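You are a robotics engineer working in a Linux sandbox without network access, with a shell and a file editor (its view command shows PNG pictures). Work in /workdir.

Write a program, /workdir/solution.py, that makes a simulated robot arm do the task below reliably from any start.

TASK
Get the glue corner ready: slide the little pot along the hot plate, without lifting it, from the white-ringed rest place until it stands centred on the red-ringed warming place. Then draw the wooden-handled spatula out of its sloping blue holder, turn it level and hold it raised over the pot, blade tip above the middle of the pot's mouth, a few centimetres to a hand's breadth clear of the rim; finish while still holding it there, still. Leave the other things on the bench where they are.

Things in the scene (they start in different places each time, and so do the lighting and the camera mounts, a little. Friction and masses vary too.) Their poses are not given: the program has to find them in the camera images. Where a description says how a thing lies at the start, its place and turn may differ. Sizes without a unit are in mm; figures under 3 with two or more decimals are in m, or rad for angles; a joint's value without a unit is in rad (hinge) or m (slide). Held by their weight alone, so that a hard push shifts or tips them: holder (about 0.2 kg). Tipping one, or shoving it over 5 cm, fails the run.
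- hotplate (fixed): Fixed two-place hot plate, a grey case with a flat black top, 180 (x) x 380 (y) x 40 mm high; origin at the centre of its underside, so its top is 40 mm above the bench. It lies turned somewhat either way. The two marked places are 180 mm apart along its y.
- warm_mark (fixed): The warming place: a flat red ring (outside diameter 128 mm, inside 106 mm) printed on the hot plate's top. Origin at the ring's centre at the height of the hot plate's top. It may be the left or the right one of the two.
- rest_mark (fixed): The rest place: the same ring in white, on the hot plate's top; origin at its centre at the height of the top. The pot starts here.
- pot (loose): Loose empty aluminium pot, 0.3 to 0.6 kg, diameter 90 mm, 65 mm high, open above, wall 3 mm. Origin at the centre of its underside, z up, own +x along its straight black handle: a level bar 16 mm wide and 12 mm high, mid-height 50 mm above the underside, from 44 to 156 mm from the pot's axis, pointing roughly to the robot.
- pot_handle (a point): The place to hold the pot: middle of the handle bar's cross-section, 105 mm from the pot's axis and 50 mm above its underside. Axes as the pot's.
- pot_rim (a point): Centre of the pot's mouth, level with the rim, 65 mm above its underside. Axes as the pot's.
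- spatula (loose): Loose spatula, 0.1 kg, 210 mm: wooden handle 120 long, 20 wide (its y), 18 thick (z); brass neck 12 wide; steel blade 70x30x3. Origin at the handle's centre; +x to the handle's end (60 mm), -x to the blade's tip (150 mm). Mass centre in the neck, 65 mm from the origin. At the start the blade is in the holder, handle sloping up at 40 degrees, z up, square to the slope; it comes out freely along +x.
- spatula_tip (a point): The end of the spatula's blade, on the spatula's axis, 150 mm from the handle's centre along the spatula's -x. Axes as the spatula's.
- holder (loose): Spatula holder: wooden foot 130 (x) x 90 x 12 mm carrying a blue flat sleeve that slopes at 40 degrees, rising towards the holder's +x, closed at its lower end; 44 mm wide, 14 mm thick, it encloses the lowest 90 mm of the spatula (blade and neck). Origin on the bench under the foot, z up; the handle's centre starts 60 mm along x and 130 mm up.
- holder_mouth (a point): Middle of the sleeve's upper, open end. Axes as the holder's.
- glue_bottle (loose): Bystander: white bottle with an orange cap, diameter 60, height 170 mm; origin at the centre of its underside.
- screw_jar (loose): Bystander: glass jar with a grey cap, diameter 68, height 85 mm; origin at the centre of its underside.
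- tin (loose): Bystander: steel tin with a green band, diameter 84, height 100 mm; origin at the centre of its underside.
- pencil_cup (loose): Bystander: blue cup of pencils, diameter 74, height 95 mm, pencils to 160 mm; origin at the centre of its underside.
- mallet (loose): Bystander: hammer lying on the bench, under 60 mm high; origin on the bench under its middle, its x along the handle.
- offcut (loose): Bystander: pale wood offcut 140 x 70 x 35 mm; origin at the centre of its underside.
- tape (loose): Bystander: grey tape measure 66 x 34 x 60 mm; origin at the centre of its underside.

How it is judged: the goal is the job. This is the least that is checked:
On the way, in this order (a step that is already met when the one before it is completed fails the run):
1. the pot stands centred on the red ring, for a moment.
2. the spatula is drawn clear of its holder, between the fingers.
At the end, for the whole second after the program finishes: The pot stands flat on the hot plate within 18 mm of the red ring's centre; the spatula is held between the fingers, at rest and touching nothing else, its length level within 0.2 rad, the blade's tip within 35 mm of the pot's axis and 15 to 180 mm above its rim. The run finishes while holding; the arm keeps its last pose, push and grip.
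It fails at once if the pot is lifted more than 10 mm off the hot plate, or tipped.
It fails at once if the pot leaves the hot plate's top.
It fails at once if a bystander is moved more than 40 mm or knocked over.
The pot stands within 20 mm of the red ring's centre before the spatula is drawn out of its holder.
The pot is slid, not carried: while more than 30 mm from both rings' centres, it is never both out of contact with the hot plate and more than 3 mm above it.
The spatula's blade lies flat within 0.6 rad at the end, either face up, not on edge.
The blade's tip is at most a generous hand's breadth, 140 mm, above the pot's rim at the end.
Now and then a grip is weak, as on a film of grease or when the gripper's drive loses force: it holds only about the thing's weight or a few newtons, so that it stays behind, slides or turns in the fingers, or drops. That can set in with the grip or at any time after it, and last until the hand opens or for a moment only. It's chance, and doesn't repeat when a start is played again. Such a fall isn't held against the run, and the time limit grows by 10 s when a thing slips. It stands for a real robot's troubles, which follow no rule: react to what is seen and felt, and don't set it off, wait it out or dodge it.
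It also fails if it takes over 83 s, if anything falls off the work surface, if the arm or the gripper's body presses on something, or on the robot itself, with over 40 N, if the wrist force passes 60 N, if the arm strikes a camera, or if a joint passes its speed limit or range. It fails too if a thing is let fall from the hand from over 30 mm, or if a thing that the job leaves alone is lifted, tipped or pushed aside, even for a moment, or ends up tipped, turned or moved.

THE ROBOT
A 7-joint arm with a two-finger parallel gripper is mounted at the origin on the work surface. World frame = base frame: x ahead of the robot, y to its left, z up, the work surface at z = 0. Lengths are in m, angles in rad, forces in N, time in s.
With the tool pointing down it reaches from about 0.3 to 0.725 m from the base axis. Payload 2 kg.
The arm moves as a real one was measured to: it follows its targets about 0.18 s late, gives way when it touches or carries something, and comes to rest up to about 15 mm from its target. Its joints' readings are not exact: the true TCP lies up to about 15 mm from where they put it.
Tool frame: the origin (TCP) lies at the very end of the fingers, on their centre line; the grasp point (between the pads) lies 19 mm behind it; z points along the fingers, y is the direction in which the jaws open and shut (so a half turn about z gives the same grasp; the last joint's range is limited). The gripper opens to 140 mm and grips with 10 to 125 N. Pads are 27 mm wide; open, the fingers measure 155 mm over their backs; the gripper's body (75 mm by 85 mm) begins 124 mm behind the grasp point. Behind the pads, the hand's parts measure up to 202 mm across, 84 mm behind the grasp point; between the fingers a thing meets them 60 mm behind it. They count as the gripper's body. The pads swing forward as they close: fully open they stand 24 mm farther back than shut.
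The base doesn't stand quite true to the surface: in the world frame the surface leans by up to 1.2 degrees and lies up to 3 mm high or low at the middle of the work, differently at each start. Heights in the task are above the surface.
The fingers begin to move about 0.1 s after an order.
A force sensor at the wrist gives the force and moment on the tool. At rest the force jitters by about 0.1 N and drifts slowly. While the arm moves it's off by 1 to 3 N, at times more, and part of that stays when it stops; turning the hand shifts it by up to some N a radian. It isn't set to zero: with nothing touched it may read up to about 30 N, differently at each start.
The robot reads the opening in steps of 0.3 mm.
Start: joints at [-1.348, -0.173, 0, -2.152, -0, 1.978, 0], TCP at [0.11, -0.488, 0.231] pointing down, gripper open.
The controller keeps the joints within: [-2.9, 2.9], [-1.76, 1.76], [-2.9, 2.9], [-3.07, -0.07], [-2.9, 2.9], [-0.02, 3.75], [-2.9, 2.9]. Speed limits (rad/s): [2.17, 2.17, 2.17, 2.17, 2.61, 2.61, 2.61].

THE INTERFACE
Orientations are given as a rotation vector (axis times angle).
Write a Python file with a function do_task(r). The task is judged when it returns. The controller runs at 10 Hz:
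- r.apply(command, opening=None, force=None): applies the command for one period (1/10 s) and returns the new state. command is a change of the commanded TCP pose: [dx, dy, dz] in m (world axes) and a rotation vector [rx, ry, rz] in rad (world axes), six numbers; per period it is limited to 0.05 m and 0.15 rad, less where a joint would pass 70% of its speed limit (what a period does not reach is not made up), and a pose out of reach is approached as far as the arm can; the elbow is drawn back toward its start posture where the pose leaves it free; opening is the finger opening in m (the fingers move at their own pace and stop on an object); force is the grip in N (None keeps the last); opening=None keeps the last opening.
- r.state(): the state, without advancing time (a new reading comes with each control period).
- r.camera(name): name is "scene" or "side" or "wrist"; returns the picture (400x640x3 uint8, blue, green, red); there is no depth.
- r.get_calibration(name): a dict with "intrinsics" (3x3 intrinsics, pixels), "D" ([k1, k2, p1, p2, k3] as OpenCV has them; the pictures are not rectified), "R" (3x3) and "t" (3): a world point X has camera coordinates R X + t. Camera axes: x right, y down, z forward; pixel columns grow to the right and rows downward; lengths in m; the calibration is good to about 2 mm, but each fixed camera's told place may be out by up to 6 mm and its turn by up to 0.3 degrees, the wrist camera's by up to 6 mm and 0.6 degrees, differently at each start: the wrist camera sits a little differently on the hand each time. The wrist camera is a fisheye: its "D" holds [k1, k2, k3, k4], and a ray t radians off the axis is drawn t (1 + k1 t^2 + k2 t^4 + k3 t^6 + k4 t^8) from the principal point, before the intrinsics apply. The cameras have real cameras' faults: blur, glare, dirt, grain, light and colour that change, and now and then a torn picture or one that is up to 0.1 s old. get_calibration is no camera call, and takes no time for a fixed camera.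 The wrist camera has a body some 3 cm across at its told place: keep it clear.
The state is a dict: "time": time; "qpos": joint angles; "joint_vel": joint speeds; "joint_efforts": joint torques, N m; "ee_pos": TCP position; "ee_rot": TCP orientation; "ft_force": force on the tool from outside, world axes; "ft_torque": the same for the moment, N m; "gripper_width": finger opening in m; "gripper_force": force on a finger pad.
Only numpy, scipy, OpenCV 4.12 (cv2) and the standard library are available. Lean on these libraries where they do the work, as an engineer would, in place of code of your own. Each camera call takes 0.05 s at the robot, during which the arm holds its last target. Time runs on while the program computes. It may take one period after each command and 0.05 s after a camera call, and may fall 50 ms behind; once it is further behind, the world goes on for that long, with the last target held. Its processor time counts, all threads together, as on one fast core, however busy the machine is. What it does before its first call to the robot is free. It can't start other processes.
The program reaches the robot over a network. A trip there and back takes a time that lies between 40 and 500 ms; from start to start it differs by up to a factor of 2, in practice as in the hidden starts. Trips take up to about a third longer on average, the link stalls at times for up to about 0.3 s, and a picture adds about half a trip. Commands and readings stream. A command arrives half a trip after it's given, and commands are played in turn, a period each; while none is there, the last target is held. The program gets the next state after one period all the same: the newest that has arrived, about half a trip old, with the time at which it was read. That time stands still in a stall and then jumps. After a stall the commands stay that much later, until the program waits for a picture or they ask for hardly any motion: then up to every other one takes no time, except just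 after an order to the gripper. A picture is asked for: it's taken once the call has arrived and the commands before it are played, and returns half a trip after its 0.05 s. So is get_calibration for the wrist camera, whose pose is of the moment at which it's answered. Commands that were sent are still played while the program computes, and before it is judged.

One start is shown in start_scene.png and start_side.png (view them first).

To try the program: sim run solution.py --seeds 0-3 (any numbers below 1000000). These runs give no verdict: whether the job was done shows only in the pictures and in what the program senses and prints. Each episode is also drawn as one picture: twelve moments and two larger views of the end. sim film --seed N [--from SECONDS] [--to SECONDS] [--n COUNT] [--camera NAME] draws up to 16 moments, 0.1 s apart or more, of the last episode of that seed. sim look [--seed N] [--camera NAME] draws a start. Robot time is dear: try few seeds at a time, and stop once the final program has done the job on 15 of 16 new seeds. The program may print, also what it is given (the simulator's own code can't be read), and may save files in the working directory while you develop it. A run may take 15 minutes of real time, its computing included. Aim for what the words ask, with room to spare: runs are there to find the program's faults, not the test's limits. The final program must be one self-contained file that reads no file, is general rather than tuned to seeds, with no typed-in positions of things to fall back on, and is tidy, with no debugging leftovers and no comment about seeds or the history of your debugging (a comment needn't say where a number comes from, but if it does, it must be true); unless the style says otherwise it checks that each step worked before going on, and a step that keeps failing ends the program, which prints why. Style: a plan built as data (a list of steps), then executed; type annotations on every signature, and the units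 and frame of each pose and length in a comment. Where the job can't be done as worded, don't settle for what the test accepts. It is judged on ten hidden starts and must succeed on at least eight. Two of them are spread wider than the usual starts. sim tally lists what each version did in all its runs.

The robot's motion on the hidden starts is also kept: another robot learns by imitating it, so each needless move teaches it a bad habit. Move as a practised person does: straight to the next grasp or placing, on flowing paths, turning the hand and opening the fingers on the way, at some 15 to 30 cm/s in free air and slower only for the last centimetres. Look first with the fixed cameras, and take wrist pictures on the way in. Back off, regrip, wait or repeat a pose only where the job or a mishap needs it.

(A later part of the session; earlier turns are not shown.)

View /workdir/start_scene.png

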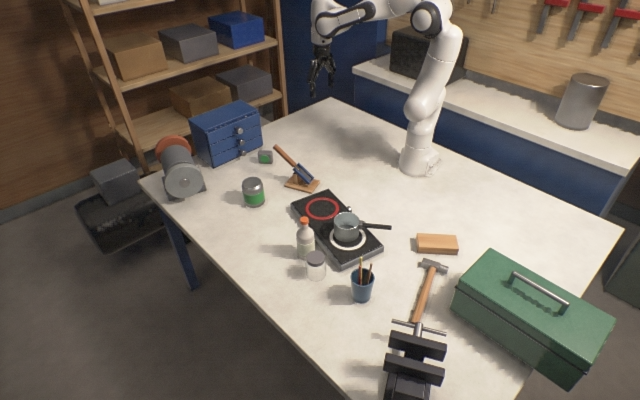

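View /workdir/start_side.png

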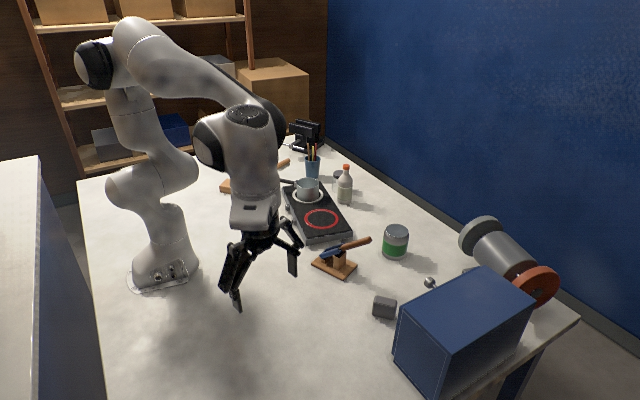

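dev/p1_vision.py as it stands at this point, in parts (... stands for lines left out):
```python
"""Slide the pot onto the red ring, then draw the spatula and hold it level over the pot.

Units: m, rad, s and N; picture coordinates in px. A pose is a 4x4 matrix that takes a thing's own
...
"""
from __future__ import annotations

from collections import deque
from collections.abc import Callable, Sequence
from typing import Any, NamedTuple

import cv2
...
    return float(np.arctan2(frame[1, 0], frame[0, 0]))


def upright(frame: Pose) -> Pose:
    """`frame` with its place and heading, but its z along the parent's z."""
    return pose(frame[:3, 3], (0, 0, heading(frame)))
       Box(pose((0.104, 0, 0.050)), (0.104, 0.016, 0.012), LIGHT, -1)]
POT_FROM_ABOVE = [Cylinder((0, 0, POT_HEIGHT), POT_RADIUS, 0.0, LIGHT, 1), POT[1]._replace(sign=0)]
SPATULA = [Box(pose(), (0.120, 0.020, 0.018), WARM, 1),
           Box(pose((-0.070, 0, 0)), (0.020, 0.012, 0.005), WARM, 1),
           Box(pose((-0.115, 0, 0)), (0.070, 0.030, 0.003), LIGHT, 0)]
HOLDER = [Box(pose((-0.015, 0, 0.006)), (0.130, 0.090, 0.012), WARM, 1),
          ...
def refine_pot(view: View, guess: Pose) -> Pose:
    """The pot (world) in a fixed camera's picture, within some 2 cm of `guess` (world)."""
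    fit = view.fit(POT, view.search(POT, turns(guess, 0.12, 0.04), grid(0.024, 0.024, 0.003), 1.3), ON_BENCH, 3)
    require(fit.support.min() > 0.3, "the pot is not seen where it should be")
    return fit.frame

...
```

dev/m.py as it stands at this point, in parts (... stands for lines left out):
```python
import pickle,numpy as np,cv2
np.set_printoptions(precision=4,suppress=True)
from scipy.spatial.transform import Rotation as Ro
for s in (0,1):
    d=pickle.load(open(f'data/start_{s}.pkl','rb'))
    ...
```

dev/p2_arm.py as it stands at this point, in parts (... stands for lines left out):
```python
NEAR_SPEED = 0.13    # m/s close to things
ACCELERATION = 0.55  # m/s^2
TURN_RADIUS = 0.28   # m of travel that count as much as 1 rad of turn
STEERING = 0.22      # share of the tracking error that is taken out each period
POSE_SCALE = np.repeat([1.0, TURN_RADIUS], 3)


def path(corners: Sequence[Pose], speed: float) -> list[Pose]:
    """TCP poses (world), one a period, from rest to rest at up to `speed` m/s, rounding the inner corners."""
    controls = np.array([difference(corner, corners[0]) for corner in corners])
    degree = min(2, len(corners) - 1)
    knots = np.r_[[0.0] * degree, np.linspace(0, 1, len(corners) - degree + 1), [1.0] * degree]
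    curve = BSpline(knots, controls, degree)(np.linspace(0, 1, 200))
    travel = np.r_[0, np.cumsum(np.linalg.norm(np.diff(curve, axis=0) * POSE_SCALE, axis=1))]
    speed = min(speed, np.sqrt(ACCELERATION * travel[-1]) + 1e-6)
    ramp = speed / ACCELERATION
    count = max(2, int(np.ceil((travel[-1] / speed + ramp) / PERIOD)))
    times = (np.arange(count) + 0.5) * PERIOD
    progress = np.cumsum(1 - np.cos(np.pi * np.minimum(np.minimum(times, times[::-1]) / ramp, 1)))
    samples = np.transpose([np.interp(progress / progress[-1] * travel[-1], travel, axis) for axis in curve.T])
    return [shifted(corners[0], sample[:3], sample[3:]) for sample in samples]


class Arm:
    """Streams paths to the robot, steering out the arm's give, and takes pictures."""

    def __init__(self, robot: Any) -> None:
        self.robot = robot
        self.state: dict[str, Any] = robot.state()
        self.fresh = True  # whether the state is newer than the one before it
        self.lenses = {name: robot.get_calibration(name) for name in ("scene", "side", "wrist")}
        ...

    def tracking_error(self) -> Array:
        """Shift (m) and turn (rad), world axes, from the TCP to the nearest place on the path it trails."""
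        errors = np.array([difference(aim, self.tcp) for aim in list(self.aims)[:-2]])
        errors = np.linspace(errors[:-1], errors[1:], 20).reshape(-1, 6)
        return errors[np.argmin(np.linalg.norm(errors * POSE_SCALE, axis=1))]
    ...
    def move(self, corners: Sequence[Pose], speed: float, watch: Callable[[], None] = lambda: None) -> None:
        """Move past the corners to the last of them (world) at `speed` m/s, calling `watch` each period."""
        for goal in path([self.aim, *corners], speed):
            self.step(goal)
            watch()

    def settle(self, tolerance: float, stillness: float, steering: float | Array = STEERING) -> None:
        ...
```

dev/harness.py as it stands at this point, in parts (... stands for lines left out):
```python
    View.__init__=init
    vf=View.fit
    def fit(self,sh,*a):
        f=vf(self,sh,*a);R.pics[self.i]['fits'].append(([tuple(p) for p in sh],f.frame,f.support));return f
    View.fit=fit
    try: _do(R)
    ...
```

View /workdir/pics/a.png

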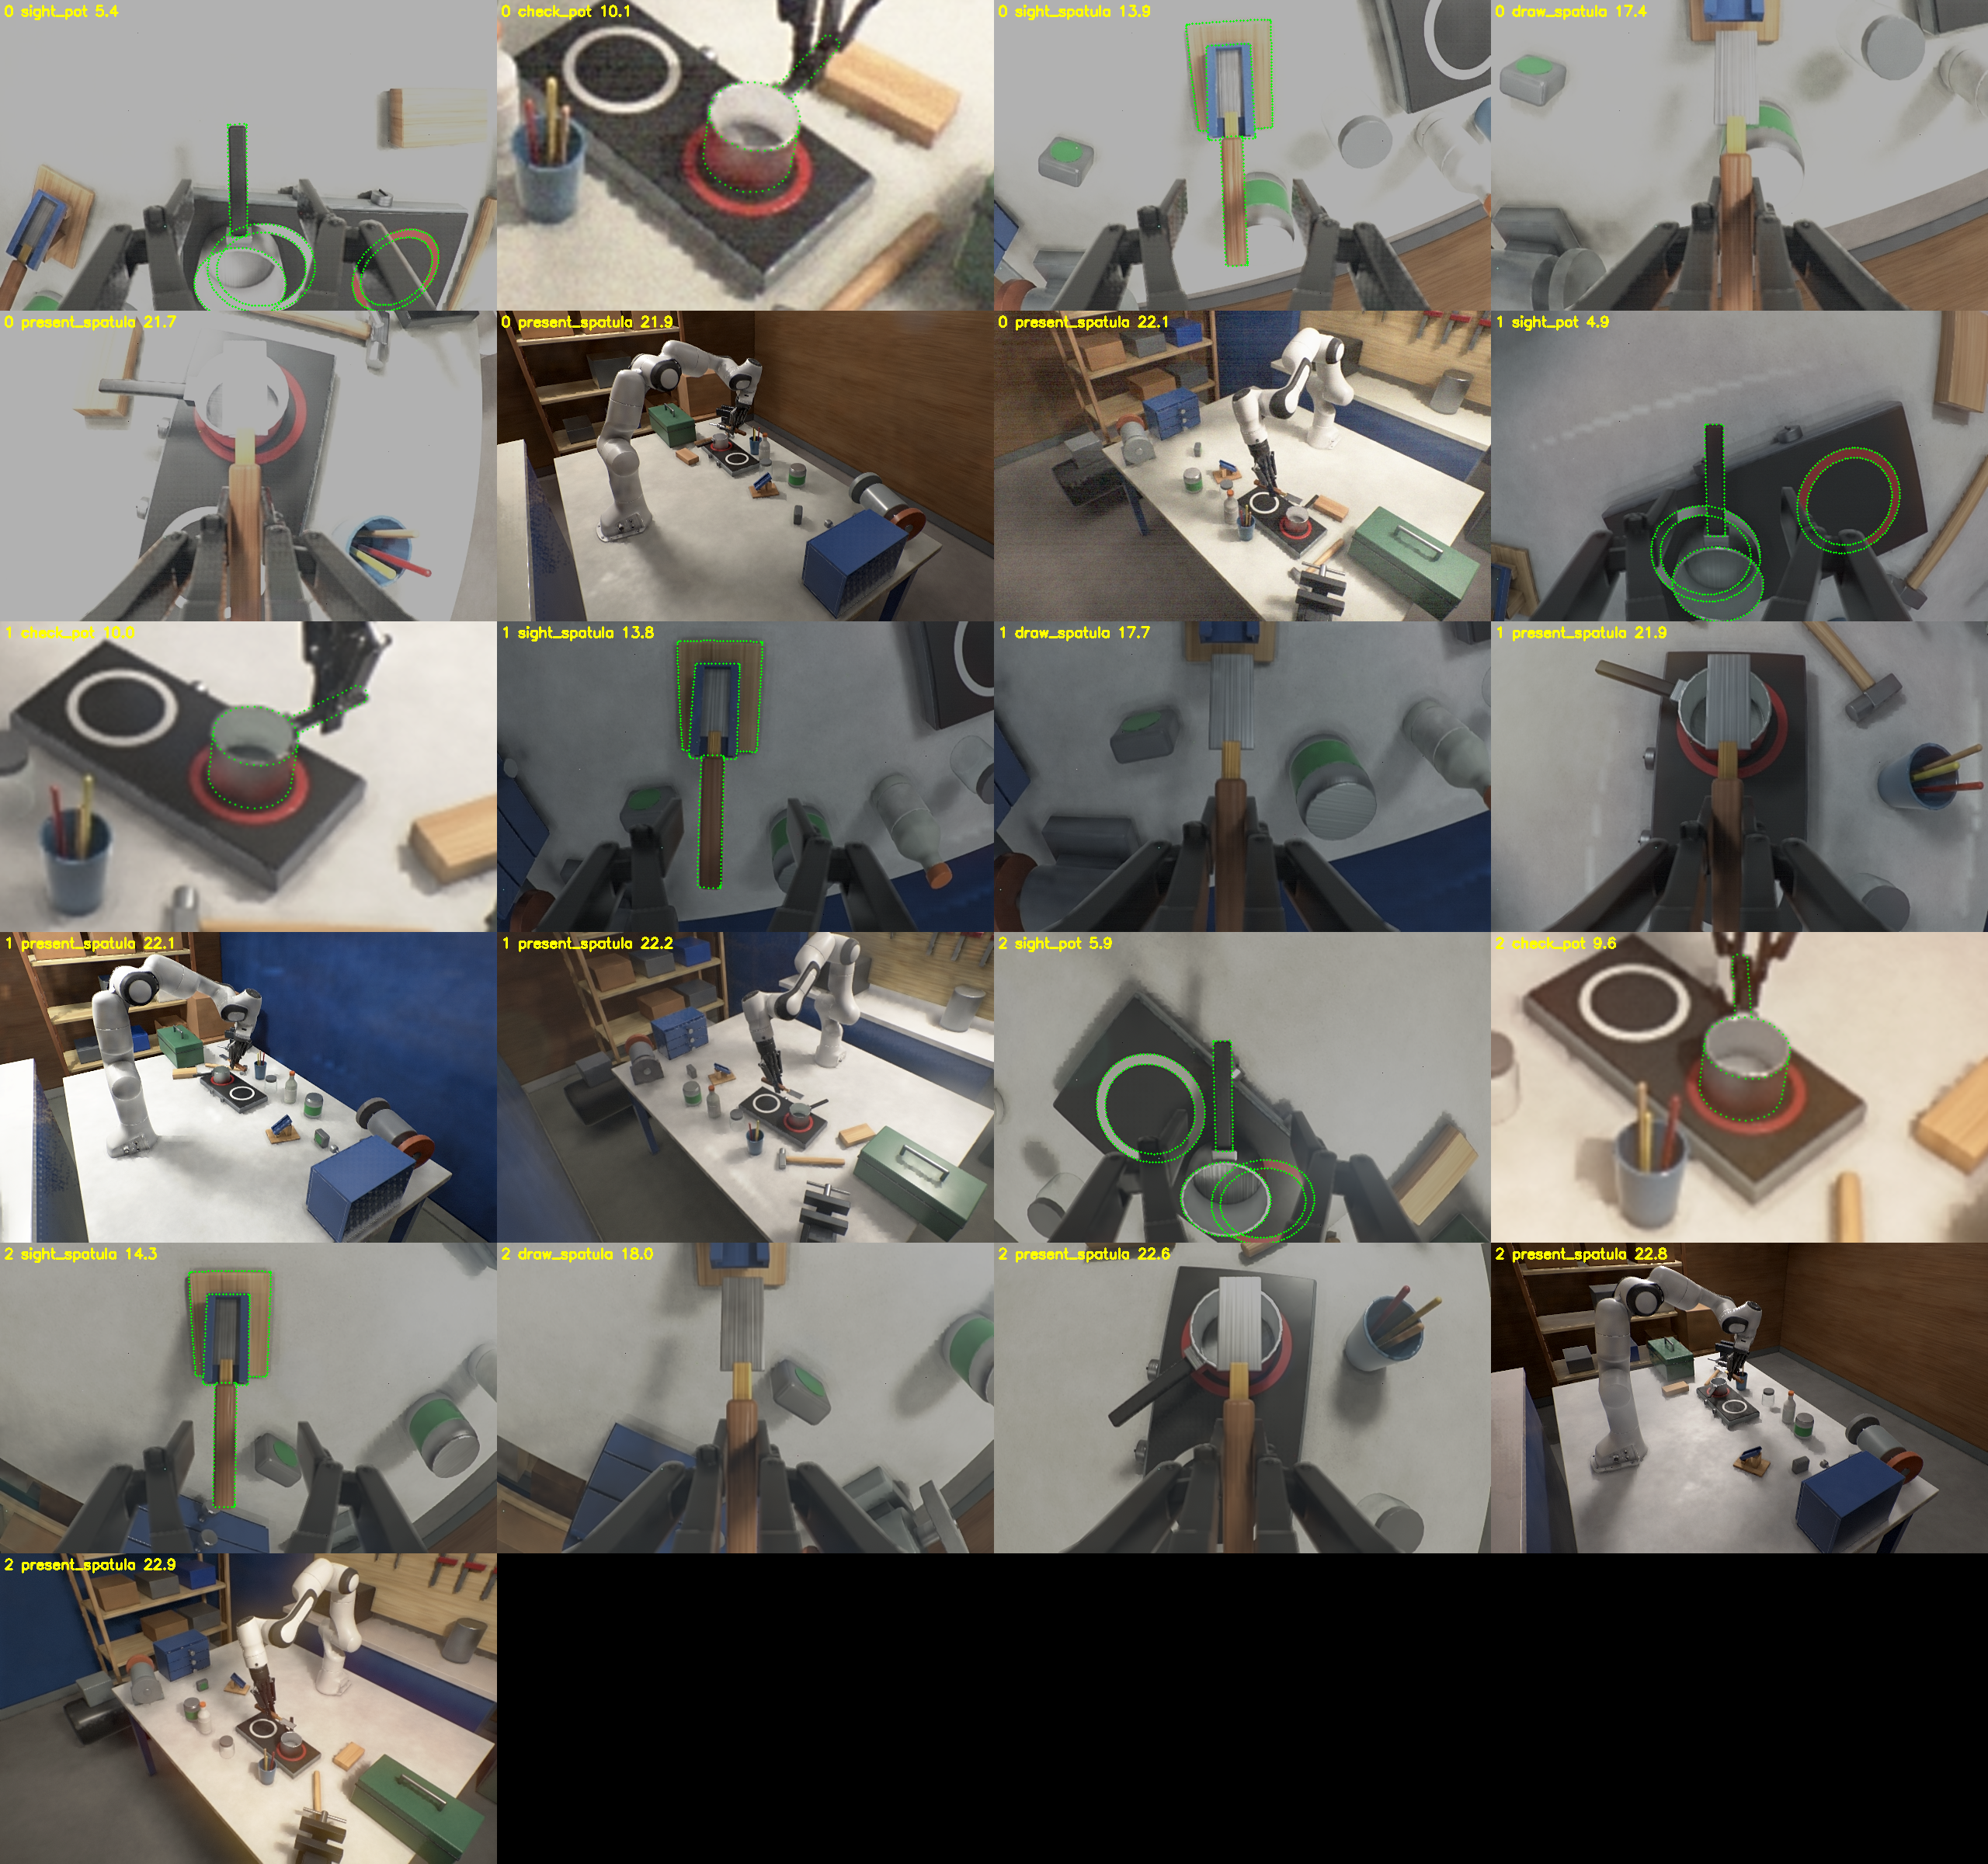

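```bash
cd /workdir; python3 - <<'E'
p='dev/p1_vision.py';s=open(p).read()
s=s.replace("Box(pose((-0.070, 0, 0)), (0.020, 0.012, 0.005), WARM, 1)","Box(pose((-0.0725, 0, 0)), (0.025, 0.012, 0.005), WARM, 1)")
s=s.replace('''def upright(''','''def bearing(frame: Pose) -> float:
    """Direction (rad about z) in which a frame (world) lies from the robot's base."""
    return float(np.arctan2(frame[1, 3], frame[0, 3]))


def off_radial(frame: Pose) -> float:
    """Angle (rad, -pi to pi) by which the x axis of a frame (world) is turned from straight outward."""
    return float((heading(frame) - bearing(frame) + np.pi) % (2 * np.pi) - np.pi)


def upright(''')
s=s.replace("require(fit.support.min() > 0.3, \"the pot is not seen","require(fit.support.mean() > 0.3, \"the pot is not seen")
s+='''

def find_fallen_spatula(views: Sequence[View], spot: Vector) -> Pose:
    """The spatula (world), lying or leaning within some 0.2 m of `spot` (m, world, on the bench)."""
    # Slope (rad, handle up) and height of the handle's centre (m): flat on the bench or the plate,
    # over the plate's edge either way, and leaning on the pot.
    attitudes = ((0.08, 0.014), (0.08, 0.054), (0.35, 0.053), (-0.25, 0.024), (0.6, 0.085), (0.65, 0.135))
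    frames = [frame for slope, height in attitudes
              for frame in turns(pose(np.add(spot, (0, 0, height)), (0, -slope, 0)), np.pi, 0.15)]
    return joint_search(views, SPATULA, frames, grid(0.2, 0.2, 0.006))


def find_clear_place(scene: View, occupied: Array, near: Pose) -> Pose:
    """A bare, well reachable place (world) for the spatula, headed as `near` (world) and close to it.

    `occupied` holds points (m, world) of known things; others show as edges in the picture.
    """
    spots = WORK_CENTRE[:3, 3] + grid(0.3, 0.45, 0.02).reshape(-1, 3)
    spots = spots[np.abs(np.linalg.norm(spots, axis=1) - 0.45) < 0.07]
    footprints = spots[:, None] + grid(0.14, 0.06, 0.01, near).reshape(-1, 3) - 0.04 * near[:3, 0]
    edges = sum(np.linalg.norm(slope, axis=2) > 4 * least
                for slope, least in (scene.gradient(channel, 1.3) for channel in (LIGHT, WARM)))
    clutter = cv2.remap(edges.astype(np.float32), scene.project(footprints).astype(np.float32), None, cv2.INTER_LINEAR)
    crowding = KDTree(occupied[:, :2]).query(footprints[..., :2])[0] < 0.03
    cost = 10 * (clutter + crowding).mean(axis=1) + np.linalg.norm(spots[:, :2] - near[:2, 3], axis=1)
    return shifted(near, spots[np.argmin(cost)] - near[:3, 3])
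'''
s=s.replace("from scipy.spatial.transform","from scipy.spatial import KDTree\nfrom scipy.spatial.transform")
open(p,'w').write(s)

p='dev/p2_arm.py';s=open(p).read()
a=s.index("STEERING =");b=s.index("    degree =")
s=s[:a]+'''POSE_SCALE = np.repeat([1.0, TURN_RADIUS], 3)
STEERING = np.repeat([0.2, 0.12], 3)  # share of the tracking error (shift, turn) taken out each period
POINTING_DOWN = Rotation.from_rotvec((np.pi, 0, 0))


def to_coordinates(tcp: Pose) -> Array:
    """Place (m) and yaw, pitch, roll (rad) of a TCP pose (world), the yaw within the last joint's range."""
    _, pitch, roll = (Rotation.from_matrix(tcp[:3, :3]) * POINTING_DOWN).as_euler("ZYX")
    return np.r_[tcp[:3, 3], bearing(tcp) + off_radial(tcp), pitch, roll]


def from_coordinates(coordinates: Vector) -> Pose:
    """The TCP pose (world) for a place (m) and yaw, pitch, roll (rad)."""
    return pose(coordinates[:3], (Rotation.from_euler("ZYX", coordinates[3:]) * POINTING_DOWN).as_rotvec())


def between(start: Pose, goal: Pose, share: float) -> Pose:
    """The TCP pose (world) that lies `share` of the way from `start` to `goal`."""
    return from_coordinates((1 - share) * to_coordinates(start) + share * to_coordinates(goal))


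def path(corners: Sequence[Pose], speed: float) -> list[Pose]:
    """TCP poses (world), one a period, from rest to rest at up to `speed` m/s, rounding the inner corners."""
    controls = np.array([to_coordinates(corner) for corner in corners])
'''+s[b:]
s=s.replace("[shifted(corners[0], sample[:3], sample[3:]) for sample in samples]","[from_coordinates(sample) for sample in samples]")
s=s.replace("for aim in list(self.aims)[:-2]","for aim in self.aims")
s=s.replace("            self.step(goal)\n","            self.step(goal, STEERING * min(1.0, NEAR_SPEED / speed))\n")
open(p,'w').write(s)
E
cat > dev/p3_job.py <<'E'


# ---------------------------------------------------------------- the steps

APPROACH_OPENING = 0.075  # m
HOVER = 0.085             # m back along tool z from a grasp, where the wrist picture is taken
POT_SQUEEZE, SPATULA_SQUEEZE, LIGHT_SQUEEZE = 40.0, 60.0, 10.0  # N
POT_PRESS = 2.0           # N with which the sliding pot is kept on the plate
POT_TOLERANCE = 0.010     # m between the pot's axis and the red ring's centre
GRIP_X = -0.032           # m, spatula frame: on the handle, toward the mass centre
SLEEVE_LENGTH, DRAW_LENGTH = 0.090, 0.115  # m along the spatula's x
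TIP_CLEARANCE = 0.070     # m from the pot's rim up to the blade's tip
SIDEWAYS = 1.7            # rad off radial: a level spatula's handle so headed keeps to the near bench
UP = np.array([0.0, 0.0, 1.0])
POT_GRASP = pose(POT_HANDLE, (0, np.pi, 0)) @ pose((0, 0, PAD_DEPTH))  # TCP, pot frame


def spatula_grasp(skew: float) -> Pose:
    """The TCP (spatula frame) that holds the handle with the hand leaning `skew` rad toward its end."""
    return pose((GRIP_X, 0, 0), (0, skew, 0)) @ pose((0, 0, -PAD_DEPTH), (np.pi, 0, 0))


HOLDER_GRASP = spatula_grasp(SLOPE / 2)  # the hand leans no more at the holder than over the pot


def backed_off(tcp: Pose, distance: float) -> Pose:
    """A TCP pose (world) drawn back by `distance` m along its fingers."""
    return tcp @ pose((0, 0, -distance))


def raised_to(frame: Pose, height: float) -> Pose:
    """A pose (world) raised to `height` m if it lies lower."""
    return shifted(frame, max(0.0, height - frame[2, 3]) * UP)


class Job:
    """The steps of the job and what they know of the bench."""

    scene: View        # the scene camera's picture of the start
    seen_plate: Pose   # world, by the scene camera
    seen_pot: Pose     # world, by the scene camera
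    # World poses to move by: once the wrist camera has seen a thing, they share the joint readings' error.
    plate: Pose
    pot: Pose
    holder: Pose
    spatula: Pose
    gripped: Pose      # the held thing just after gripping, tool frame
    held: Pose         # the held thing as last seen, tool frame
    held_width: float  # m, the finger opening just after gripping
    free_force: Array  # N, world axes: the wrist's reading just before gripping

    def __init__(self, robot: Any) -> None:
        self.arm = Arm(robot)

    def survey(self) -> None:
        """Find the things with the fixed cameras, and the wrist camera's true place from the pads it sees."""
        arm = self.arm
        self.scene, side, wrist = (arm.look(name) for name in ("scene", "side", "wrist"))
        self.plate = self.seen_plate = find_plate(self.scene)
        self.pot = self.seen_pot = find_pot(self.scene, self.plate)
        self.holder = find_holder([self.scene, side])
        start = wrist.search(OPEN_PADS, [arm.tcp], grid(0.01, 0.01, 0.002), 3.0)
        pads = wrist.fit(OPEN_PADS, start, (0.006, 0.006, 0.006, 0, 0, 0), 10)
        if pads.support.min() > 0.2:
            arm.mount = np.linalg.inv(pads.frame) @ wrist.camera

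    # ---- gripping

    def descend(self, grasp: Pose) -> None:
        """Bring the open fingers down around a handle, to `grasp` (world)."""
        arm, offset = self.arm, self.arm.force
        arm.move([backed_off(grasp, 0.04), grasp], NEAR_SPEED,
                 lambda: require(np.linalg.norm(arm.force - offset) < 14.0, "the hand met something"))
        arm.settle(0.006, 0.06)

    def close_on(self, thing: Pose, squeeze: float, thickness: float) -> None:
        """Grip a handle `thickness` m wide with `squeeze` N; the jaws centre and square `thing` (world)."""
        arm = self.arm
        self.free_force = arm.force
        arm.grip(squeeze)
        held = np.linalg.inv(arm.tcp) @ thing
        held = pose(rotvec=np.cross(held[:3, 1], (0, np.sign(held[1, 1]), 0))) @ held
        self.held = self.gripped = shifted(held, (0, -held[1, 3], 0))
        self.held_width = arm.width
        require(abs(arm.width - thickness) < 0.005, f"the fingers closed to {1000 * arm.width:.0f} mm, off the handle")

    def holding(self) -> bool:
        return abs(self.arm.width - self.held_width) < 0.004

    def check_grip(self) -> None:
        require(self.holding(), "the handle slipped from the fingers' hold")

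    # ---- the pot

    def reach_pot(self) -> None:
        """Swing round the base to just above the pot's handle."""
        arm = self.arm
        hover = backed_off(self.pot @ POT_GRASP, HOVER)
        above = raised_to(hover, arm.aim[2, 3])
        middle = between(arm.aim, above, 0.5)
        middle[:2, 3] *= max(1.0, 0.38 / np.linalg.norm(middle[:2, 3]))
        arm.opening = APPROACH_OPENING
        arm.move([middle, above, hover], FREE_SPEED)
        arm.settle(0.02, 0.03)

    def sight_pot(self) -> None:
        """Place pot and rings relative to the hand: first as one group, then each by itself."""
        wrist = self.arm.look("wrist")
        plate_on_pot = np.linalg.inv(self.seen_pot) @ self.seen_plate
        group = POT_FROM_ABOVE + [part._replace(base=place(plate_on_pot, part.base)) for part in RINGS]
        start = wrist.search(group, turns(self.pot, 0.06, 0.03), grid(0.042, 0.042, 0.003), 3.0)
        rough = wrist.fit(group, start, UNDER_HAND, 8).frame
        pot = wrist.fit(POT_FROM_ABOVE, rough, (0.004, 0.004, 0.002, 0, 0, 0.04), 5)
        require(pot.support.mean() > 0.25, "the wrist camera does not see the pot")
        rings = wrist.fit(RINGS, rough @ plate_on_pot, (0.004, 0.004, 0.002, 0, 0, 0.02), 5)
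        self.pot, self.plate = upright(pot.frame), upright(rings.frame)

    def grip_pot(self) -> None:
        self.descend(self.pot @ POT_GRASP)
        self.close_on(self.pot, POT_SQUEEZE, 0.016)

    def slide_pot(self) -> None:
        """Slide the pot onto the red ring; the hand's height follows the wrist force, so that it stays down."""
        arm = self.arm
        steering = STEERING * (1, 1, 0, 1, 1, 1)
        shift = (self.plate[:3, 3] - (arm.aim @ self.held)[:3, 3]) * (1, 1, 0)
        rise = 0.0  # m
        for goal in path([arm.aim, shifted(arm.aim, shift)], NEAR_SPEED):
            excess = arm.force[2] - self.free_force[2] - POT_PRESS
            rise = np.clip(rise + 0.0002 * arm.fresh * excess, -0.006, 0.003)
            arm.step(shifted(goal, rise * UP), steering)
            self.check_grip()
        arm.settle(0.004, 0.025, steering)

    def check_pot(self) -> None:
        """See with the scene camera that the pot stands in the middle of the red ring."""
        scene = self.arm.look("scene")
        self.seen_pot = refine_pot(scene, pose(self.seen_plate[:3, 3], heading(self.arm.tcp @ self.held) * UP))
        self.pot = self.plate @ np.linalg.inv(self.seen_plate) @ self.seen_pot
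        miss = np.linalg.norm(self.seen_pot[:2, 3] - self.seen_plate[:2, 3])
        require(miss < POT_TOLERANCE, f"the pot stands {1000 * miss:.0f} mm from the red ring's centre")

    def return_to_pot(self) -> None:
        """Let go of the pot, rise, see where it now stands and get above its handle again."""
        arm = self.arm
        arm.release(APPROACH_OPENING)
        arm.move([raised_to(arm.aim, (self.pot @ POT_GRASP)[2, 3] + HOVER)], FREE_SPEED)
        self.seen_pot = find_pot(arm.look("scene"), self.seen_plate)
        self.pot = self.plate @ np.linalg.inv(self.seen_plate) @ self.seen_pot
        arm.move([backed_off(self.pot @ POT_GRASP, HOVER)], FREE_SPEED)
        arm.settle(0.02, 0.03)

    # ---- the spatula

    def reach_holder(self) -> None:
        """Open the fingers, rise clear of what they held and cross to just above the spatula's handle."""
        arm = self.arm
        arm.release(APPROACH_OPENING)
        hover = backed_off(self.holder @ SPATULA_IN_HOLDER @ HOLDER_GRASP, HOVER)
        corners = [backed_off(arm.aim, 0.05)]
        if np.linalg.norm(hover[:2, 3] - arm.aim[:2, 3]) > 0.13:
            corners += [raised_to(corners[0], 0.2), backed_off(hover, 0.05)]
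        arm.move([*corners, hover], FREE_SPEED)
        arm.settle(0.02, 0.03)

    def sight_holder(self) -> None:
        wrist = self.arm.look("wrist")
        start = wrist.search(LOADED_HOLDER, turns(self.holder, 0.2, 0.05), grid(0.048, 0.048, 0.003), 3.0)
        fit = wrist.fit(LOADED_HOLDER, start, UNDER_HAND, 8)
        require(fit.support.mean() > 0.35 and fit.support[-1] > 0.2,
                "the wrist camera does not see the spatula in its holder")
        self.holder = fit.frame
        self.spatula = self.holder @ SPATULA_IN_HOLDER

    def grip_spatula(self) -> None:
        self.descend(self.spatula @ HOLDER_GRASP)
        self.close_on(self.spatula, SPATULA_SQUEEZE, 0.020)

    def draw_spatula(self) -> None:
        self.arm.move([shifted(self.arm.aim, DRAW_LENGTH * self.spatula[:3, 0])], NEAR_SPEED, self.check_grip)

    def sight_held(self) -> View:
        """See how the spatula sits between the pads, in whose plane it can slide and turn."""
        wrist, tcp = self.arm.look("wrist"), self.arm.tcp
        freedom = (0.005, 0.002, 0.003, 0.0, 0.1, 0.02)  # m and rad, tool axes
        hand = copy(wrist)
        hand.camera = self.arm.mount  # for this view, the tool frame stands in for the world
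        fit = hand.fit(SPATULA, self.held, freedom, 6)
        if fit.support.min() < 0.5:
            pivot = pose((0, 0, -PAD_DEPTH))
            frames = [pivot @ pose(rotvec=(0, angle, 0)) @ np.linalg.inv(pivot) @ self.gripped
                      for angle in span(1.1, 0.1)]
            start = hand.search(SPATULA, frames, grid(0.075, 0.045, 0.003, pose(rotvec=(np.pi / 2, 0, 0))), 2.0)
            slipped = hand.fit(SPATULA, start, freedom, 6)
            if slipped.support.mean() > fit.support.mean() + 0.08:
                fit = slipped
        require(fit.support.mean() > 0.25, "the wrist camera does not see the spatula in the hand")
        self.held, self.spatula = fit.frame, tcp @ fit.frame
        return wrist

    def slipped(self) -> bool:
        """Whether the spatula has slid or turned too far for the grip to be trusted."""
        grip_point = pose((GRIP_X, 0, 0))
        change = difference(self.held @ grip_point, self.gripped @ grip_point)
        return np.linalg.norm(change[:3]) > 0.02 or np.linalg.norm(change[3:]) > 0.3

    def drawn(self) -> float:
        """How far (m, along the sleeve) the held spatula has come out; infinite once it is off that line."""
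        seat = self.holder @ SPATULA_IN_HOLDER @ pose(SPATULA_TIP)
        tip = place(np.linalg.inv(seat) @ self.arm.aim @ self.held, SPATULA_TIP)
        return float(tip[0]) if np.linalg.norm(tip[1:]) < 0.025 else np.inf

    def check_drawn(self) -> None:
        self.sight_held()
        self.check_grip()
        require(not self.slipped() and self.drawn() > SLEEVE_LENGTH + 0.004, "the spatula slipped in the fingers")

    def presenting_pose(self) -> Pose:
        """The TCP (world) that holds the spatula level, its tip over the pot and its handle to one side."""
        turned = off_radial(self.spatula)
        side = np.sign(turned if abs(turned) > 1.3 else bearing(self.holder) - bearing(self.pot))
        tip = pose(self.pot[:3, 3] + (POT_HEIGHT + TIP_CLEARANCE) * UP, (bearing(self.pot) + side * SIDEWAYS) * UP)
        return tip @ np.linalg.inv(self.held @ pose(SPATULA_TIP))

    def present_spatula(self) -> None:
        """Carry the spatula over the bench's things to the pot, turning it level on the way."""
        arm, goal = self.arm, self.presenting_pose()
        lifted = between(arm.aim, goal, 0.25)
        lifted[:3, 3] = *arm.aim[:2, 3], goal[2, 3] + 0.07
        arm.move([lifted, raised_to(between(arm.aim, goal, 0.9), goal[2, 3] + 0.06), goal], FREE_SPEED, self.check_grip)
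        arm.settle(0.01, 0.015)

    def check_result(self) -> None:
        """See with the wrist camera that the spatula is level and its tip over the middle of the pot."""
        wrist = self.sight_held()
        self.check_grip()
        require(not self.slipped(), "the spatula slipped in the fingers")
        group = POT_FROM_ABOVE + RED_RING
        start = wrist.search(group, [self.pot], grid(0.024, 0.024, 0.003), 3.0)
        fit = wrist.fit(POT_FROM_ABOVE, start, (0.01, 0.01, 0.004, 0, 0, 0.1), 8)
        if fit.support.mean() > 0.3:
            self.pot = fit.frame
        tip = place(self.spatula, SPATULA_TIP) - self.pot[:3, 3] - POT_HEIGHT * UP
        miss, tilt = np.linalg.norm(tip[:2]), abs(np.arcsin(self.spatula[2, 0]))
        found = (f"the tip is {1000 * miss:.0f} mm from the pot's axis and {1000 * tip[2]:.0f} mm above its rim, "
                 f"the spatula {tilt:.2f} rad off level")
        require(miss < 0.018 and abs(tip[2] - TIP_CLEARANCE) < 0.025 and tilt < 0.1, found)
        print(f"Done: {found}.")

    def adjust_spatula(self) -> None:
        self.arm.move([self.presenting_pose()], NEAR_SPEED, self.check_grip)
        self.arm.settle(0.006, 0.015)

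    # ---- mishaps with the spatula

    def push_back(self) -> None:
        """Slide a part-drawn spatula home, so that it can be let go without a fall."""
        way = max(0.0, self.drawn() - 0.005)
        self.arm.move([shifted(self.arm.aim, -way * (self.holder @ SPATULA_IN_HOLDER)[:3, 0])], NEAR_SPEED)

    def lay_down(self) -> None:
        """Lay a slipped spatula on a bare part of the bench, tip first, and let go of it."""
        arm = self.arm
        occupied = np.vstack([place(thing, grid(half_x, half_y, 0.015).reshape(-1, 3) + (middle, 0, 0))
                              for thing, middle, half_x, half_y in ((self.plate, RING_SPACING / 2, 0.19, 0.1),
                                                                    (self.pot, 0.1, 0.07, 0.02),
                                                                    (self.holder, -0.015, 0.08, 0.06))])
        across = bearing(arm.aim) + (SIDEWAYS if off_radial(self.spatula) > 1.3 else -SIDEWAYS)
        spot = shifted(find_clear_place(self.scene, occupied, pose(arm.aim[:3, 3], across * UP)), self.holder[2, 3] * UP)
        rest = shifted(spot @ spatula_grasp(0.5), 0.028 * UP)
        if self.gripped[0, 0] < 0:
            rest = rest @ pose(rotvec=np.pi * UP)
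        touch = shifted(rest, place(spot, SPATULA_TIP) - place(rest @ self.held, SPATULA_TIP))
        touch = raised_to(touch, rest[2, 3])
        height = 0.14 + np.linalg.norm(place(self.held, SPATULA_TIP))  # m: clears the pot even if it hangs
        arm.move([shifted(arm.aim, 0.04 * UP), raised_to(arm.aim, height), raised_to(touch, height),
                  shifted(touch, 0.05 * UP), touch], FREE_SPEED, self.check_grip)
        arm.squeeze = LIGHT_SQUEEZE  # lets it pivot between the pads as the hand sinks
        arm.move([rest], NEAR_SPEED)
        arm.settle(0.02, 0.03)
        arm.release(APPROACH_OPENING)
        self.spatula = spot @ pose((0, 0, 0.014), (0, -0.08, 0))

    def spatula_in_holder(self) -> bool:
        """Whether any camera sees the spatula's handle standing out of the holder."""
        for name in ("side", "scene", "wrist"):
            view = self.arm.look(name)
            start = view.search(LOADED_HOLDER, turns(self.holder, 0.2, 0.05), grid(0.04, 0.04, 0.004), 2.0)
            support = view.fit(LOADED_HOLDER, start, ON_BENCH, 4).support
            if support[-1] > 0.45 and support.mean() > 0.45:
                return True
        return False

    def seek_spatula(self) -> None:
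        """Look down on the place where the spatula was lost, and find it with all three cameras."""
        arm = self.arm
        arm.release(0.14)
        x, y = arm.aim[:2, 3] * min(1.0, 0.65 / np.linalg.norm(arm.aim[:2, 3]))
        arm.move([raised_to(arm.aim, 0.25), from_coordinates((x, y, 0.3, heading(arm.aim), 0, 0))], FREE_SPEED)
        arm.settle(0.02, 0.03)
        views = [arm.look(name) for name in ("scene", "side", "wrist")]
        for view in views[:2]:
            view.camera = shifted(view.camera, self.plate[:3, 3] - self.seen_plate[:3, 3])
        self.spatula = find_fallen_spatula(views, (x, y, self.holder[2, 3]))

    def loose_grasp(self) -> Pose:
        """The TCP (world) that takes the loose spatula from above, its fingertips just clear of the bench."""
        grasp = self.spatula @ spatula_grasp(np.clip(np.arcsin(self.spatula[2, 0]), -0.1, 0.5))
        return grasp if abs(off_radial(grasp)) < 2.6 else grasp @ pose(rotvec=np.pi * UP)

    def reach_loose(self) -> None:
        arm, hover = self.arm, backed_off(self.loose_grasp(), HOVER)
        arm.opening = 0.055
        far = np.linalg.norm(hover[:2, 3] - arm.aim[:2, 3]) > 0.06 or arm.aim[2, 3] > 0.2
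        corners = [raised_to(arm.aim, 0.22), raised_to(hover, 0.22)] if far else [backed_off(arm.aim, 0.04)]
        arm.move([*corners, hover], FREE_SPEED)
        arm.settle(0.02, 0.03)

    def sight_loose(self) -> None:
        wrist = self.arm.look("wrist")
        start = wrist.search(SPATULA, turns(self.spatula, 0.4, 0.05), grid(0.06, 0.06, 0.003), 3.0)
        fit = wrist.fit(SPATULA, start, (0.02, 0.02, 0.008, 0.05, 0.05, 0.1), 8)
        require(fit.support[:2].mean() > 0.35, "the wrist camera does not see the loose spatula")
        self.spatula = fit.frame

    def pick_up(self) -> None:
        """Take the loose spatula and lift it clear of its neighbours."""
        arm = self.arm
        self.descend(backed_off(self.loose_grasp(), 0.011))
        self.close_on(self.spatula, SPATULA_SQUEEZE, 0.020)
        arm.move([raised_to(shifted(arm.aim, 0.1 * UP), 0.2)], FREE_SPEED, self.check_grip)


# ---------------------------------------------------------------- the plan

class Step(NamedTuple):
    name: str
    action: Callable[[Job], None]        # raises StepFailed if it did not work
    remedy: Callable[[Job], list[Step]]  # gives the steps that then replace the rest of the plan
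    looks: int = 1                       # a step that only looks may try a further picture first


def start_over(job: Job) -> list[Step]:
    return PLAN


def retake_pot(job: Job) -> list[Step]:
    return [Step("return to the pot", Job.return_to_pot, retake_pot), *SLIDE, *DRAW, *PRESENT]


def retake_spatula(job: Job) -> list[Step]:
    """With the spatula not in hand, fetch it from its holder or from where it fell."""
    if job.spatula_in_holder():
        return [*DRAW, *PRESENT]
    return [Step("seek the spatula", Job.seek_spatula, retake_spatula), *PICK_UP, *PRESENT]


def retry_holder(job: Job) -> list[Step]:
    return [*DRAW, *PRESENT]


def mend_grip(job: Job) -> list[Step]:
    """Do the least that puts a held spatula right."""
    if not job.holding():
        return retake_spatula(job)
    if job.drawn() < SLEEVE_LENGTH:
        return [Step("push the spatula back", Job.push_back, retake_spatula), *DRAW, *PRESENT]
    if job.slipped() or np.linalg.norm(job.presenting_pose()[:3, 3] - job.arm.aim[:3, 3]) > 0.08:
        return [Step("lay the spatula down", Job.lay_down, mend_grip), *PICK_UP, *PRESENT]
    return [Step("adjust the spatula", Job.adjust_spatula, mend_grip), PRESENT[-1]]


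SLIDE = [Step("sight the pot", Job.sight_pot, retake_pot, looks=2),
         Step("grip the pot", Job.grip_pot, retake_pot),
         Step("slide the pot", Job.slide_pot, retake_pot),
         Step("check the pot", Job.check_pot, retake_pot, looks=2)]
DRAW = [Step("reach the holder", Job.reach_holder, retry_holder),
        Step("sight the holder", Job.sight_holder, retake_spatula, looks=2),
        Step("grip the spatula", Job.grip_spatula, retry_holder),
        Step("draw the spatula", Job.draw_spatula, mend_grip),
        Step("check the spatula is out", Job.check_drawn, mend_grip, looks=2)]
PICK_UP = [Step("reach the loose spatula", Job.reach_loose, retake_spatula),
           Step("sight the loose spatula", Job.sight_loose, retake_spatula, looks=2),
           Step("pick the spatula up", Job.pick_up, retake_spatula),
           Step("check the spatula is up", Job.check_drawn, mend_grip, looks=2)]
PRESENT = [Step("bring the spatula over the pot", Job.present_spatula, mend_grip),
           Step("check the result", Job.check_result, mend_grip, looks=2)]
PLAN = [Step("survey the bench", Job.survey, start_over),
        Step("reach the pot", Job.reach_pot, retake_pot),
        *SLIDE, *DRAW, *PRESENT]
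MOST_FAILURES = 4  # of any one step


def attempt(step: Step, job: Job) -> str | None:
    """Run a step; return why it failed, or None if it worked."""
    reason = None
    for _ in range(step.looks):
        try:
            step.action(job)
            return None
        except StepFailed as failure:
            reason = str(failure)
    return reason


def do_task(r: Any) -> None:
    cv2.setNumThreads(1)
    job, steps, failures = Job(r), deque(PLAN), Counter()
    while steps:
        step = steps.popleft()
        reason = attempt(step, job)
        if reason is None:
            continue
        failures[step.name] += 1
        print(f"Could not {step.name}: {reason}.")
        if failures[step.name] == MOST_FAILURES:
            print(f"Giving up: that step has failed {MOST_FAILURES} times.")
            return
        steps = deque(step.remedy(job))
E
sed -i 's/^from collections import deque/from collections import Counter, deque/; s/^from typing import/from copy import copy\nfrom typing import/' dev/p1_vision.py
python3 - <<'E'
p='/workdir/dev/harness.py';s=open(p).read()
a=s.index("    if 'PLAN'");b=s.index("    vi=View")
s=s[:a]+"""    for L in (PLAN,SLIDE,DRAW,PICK_UP,PRESENT):
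        for i,st in enumerate(L): L[i]=st._replace(action=getattr(Job,st.action.__name__))
"""+s[b:]
s=s.replace("f.frame,f.support));return f","R.pics[self.i]['cam']@np.linalg.inv(self.camera)@f.frame,f.support));return f")
open(p,'w').write(s)
E
sed -i 's/; cat dev\/out.txt/; grep -vE "drawn, pic|printed:|TAG" dev\/out.txt | sed "s\/(forces smoothed.*limit)\/\/"/' dev/run.sh
bash dev/run.sh 3-8; python3 dev/fits.py 3,4,5,6,7,8 4 check_dr check_res
```

View /workdir/pics/a.png

```text
seed 3: ran (24.55 s, 0.85 s of it while the program computed)
  peaks : {'wrist_N': 2.6, 'joint_speed': 0.31}
    Done: the tip is 9 mm from the pot's axis and 75 mm above its rim, the spatula 0.01 rad off level.
seed 4: ran (23.93 s, 1.23 s of it while the program computed)
  peaks : {'wrist_N': 2.61, 'joint_speed': 0.5}
    Done: the tip is 11 mm from the pot's axis and 82 mm above its rim, the spatula 0.03 rad off level.
seed 5: ran (21.45 s, 1.09 s of it while the program computed)
  peaks : {'wrist_N': 3.49, 'joint_speed': 0.41}
    Done: the tip is 16 mm from the pot's axis and 78 mm above its rim, the spatula 0.01 rad off level.
seed 6: ran (22.77 s, 1.05 s of it while the program computed)
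  peaks : {'wrist_N': 3.8, 'joint_speed': 0.46}
    Done: the tip is 2 mm from the pot's axis and 80 mm above its rim, the spatula 0.03 rad off level.
seed 7: ran (23.32 s, 0.75 s of it while the program computed)
  peaks : {'wrist_N': 3.04, 'joint_speed': 0.35}
    Done: the tip is 10 mm from the pot's axis and 78 mm above its rim, the spatula 0.04 rad off level.
seed 8: ran (27.56 s, 1.27 s of it while the program computed)
  peaks : {'wrist_N': 4.71, 'joint_speed': 0.43}
    Could not check the pot: the pot stands 11 mm from the red ring's centre.
    Done: the tip is 16 mm from the pot's axis and 87 mm above its rim, the spatula 0.00 rad off level.
6 run
3 check_drawn 3 [ 0.5161 -0.4871  0.1944 -1.1826] [0.55 0.76 0.79]
3 check_result 3 [ 0.6395  0.1184  0.1757 -1.2953] [0.62 0.64 0.68]
3 check_result 2 [ 0.5929  0.2552  0.0341 -3.081 ] [0.65 0.4 ]
4 check_drawn 3 [ 0.6853 -0.1601  0.1978  0.3257] [0.48 0.68 0.81]
4 check_drawn 3 [ 0.7046 -0.1537  0.1695  0.3255] [0.29 0.5  0.73]
4 check_result 3 [ 0.6251  0.1518  0.1773 -1.2269] [0.47 0.65 0.69]
4 check_result 3 [ 0.6247  0.1526  0.171  -1.2282] [0.48 0.6  0.67]
4 check_result 2 [ 0.5729  0.2824  0.0351 -3.0069] [0.66 0.41]
5 check_drawn 3 [ 0.7366 -0.2354  0.1936 -0.0196] [0.43 0.74 0.81]
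5 check_drawn 3 [ 0.7534 -0.2346  0.1698 -0.0095] [0.43 0.58 0.66]
5 check_result 3 [ 0.5999 -0.0893  0.1805 -1.5992] [0.51 0.82 0.81]
5 check_result 2 [0.5955 0.0472 0.0361 3.0652] [0.66 0.42]
6 check_drawn 3 [ 0.6412 -0.29    0.1994  0.0605] [0.51 0.77 0.81]
6 check_result 3 [ 0.4088 -0.2169  0.1908 -1.8279] [0.43 0.44 0.6 ]
6 check_result 3 [ 0.4087 -0.2165  0.1866 -1.8297] [0.52 0.42 0.56]
6 check_result 2 [ 0.4282 -0.0708  0.0527  2.5115] [0.19 0.36]
7 check_drawn 3 [ 0.6185 -0.4858  0.1936 -0.9701] [0.51 0.56 0.78]
7 check_result 3 [ 0.622  -0.0058  0.1895 -1.4792] [0.6  0.6  0.51]
7 check_result 2 [ 0.6084  0.1333  0.0398 -3.0125] [0.64 0.38]
8 check_drawn 3 [ 0.6441 -0.1627  0.1999  0.0487] [0.49 0.92 0.67]
8 check_drawn 3 [ 0.6487 -0.1627  0.1933  0.0478] [0.49 0.82 0.59]
8 check_result 3 [ 0.4619 -0.1063  0.1862 -1.5874] [0.47 0.65 0.72]
8 check_result 3 [ 0.4617 -0.1059  0.1759 -1.5876] [0.52 0.5  0.66]
8 check_result 2 [ 0.455   0.0312  0.0348 -3.1334] [0.61 0.44]
```

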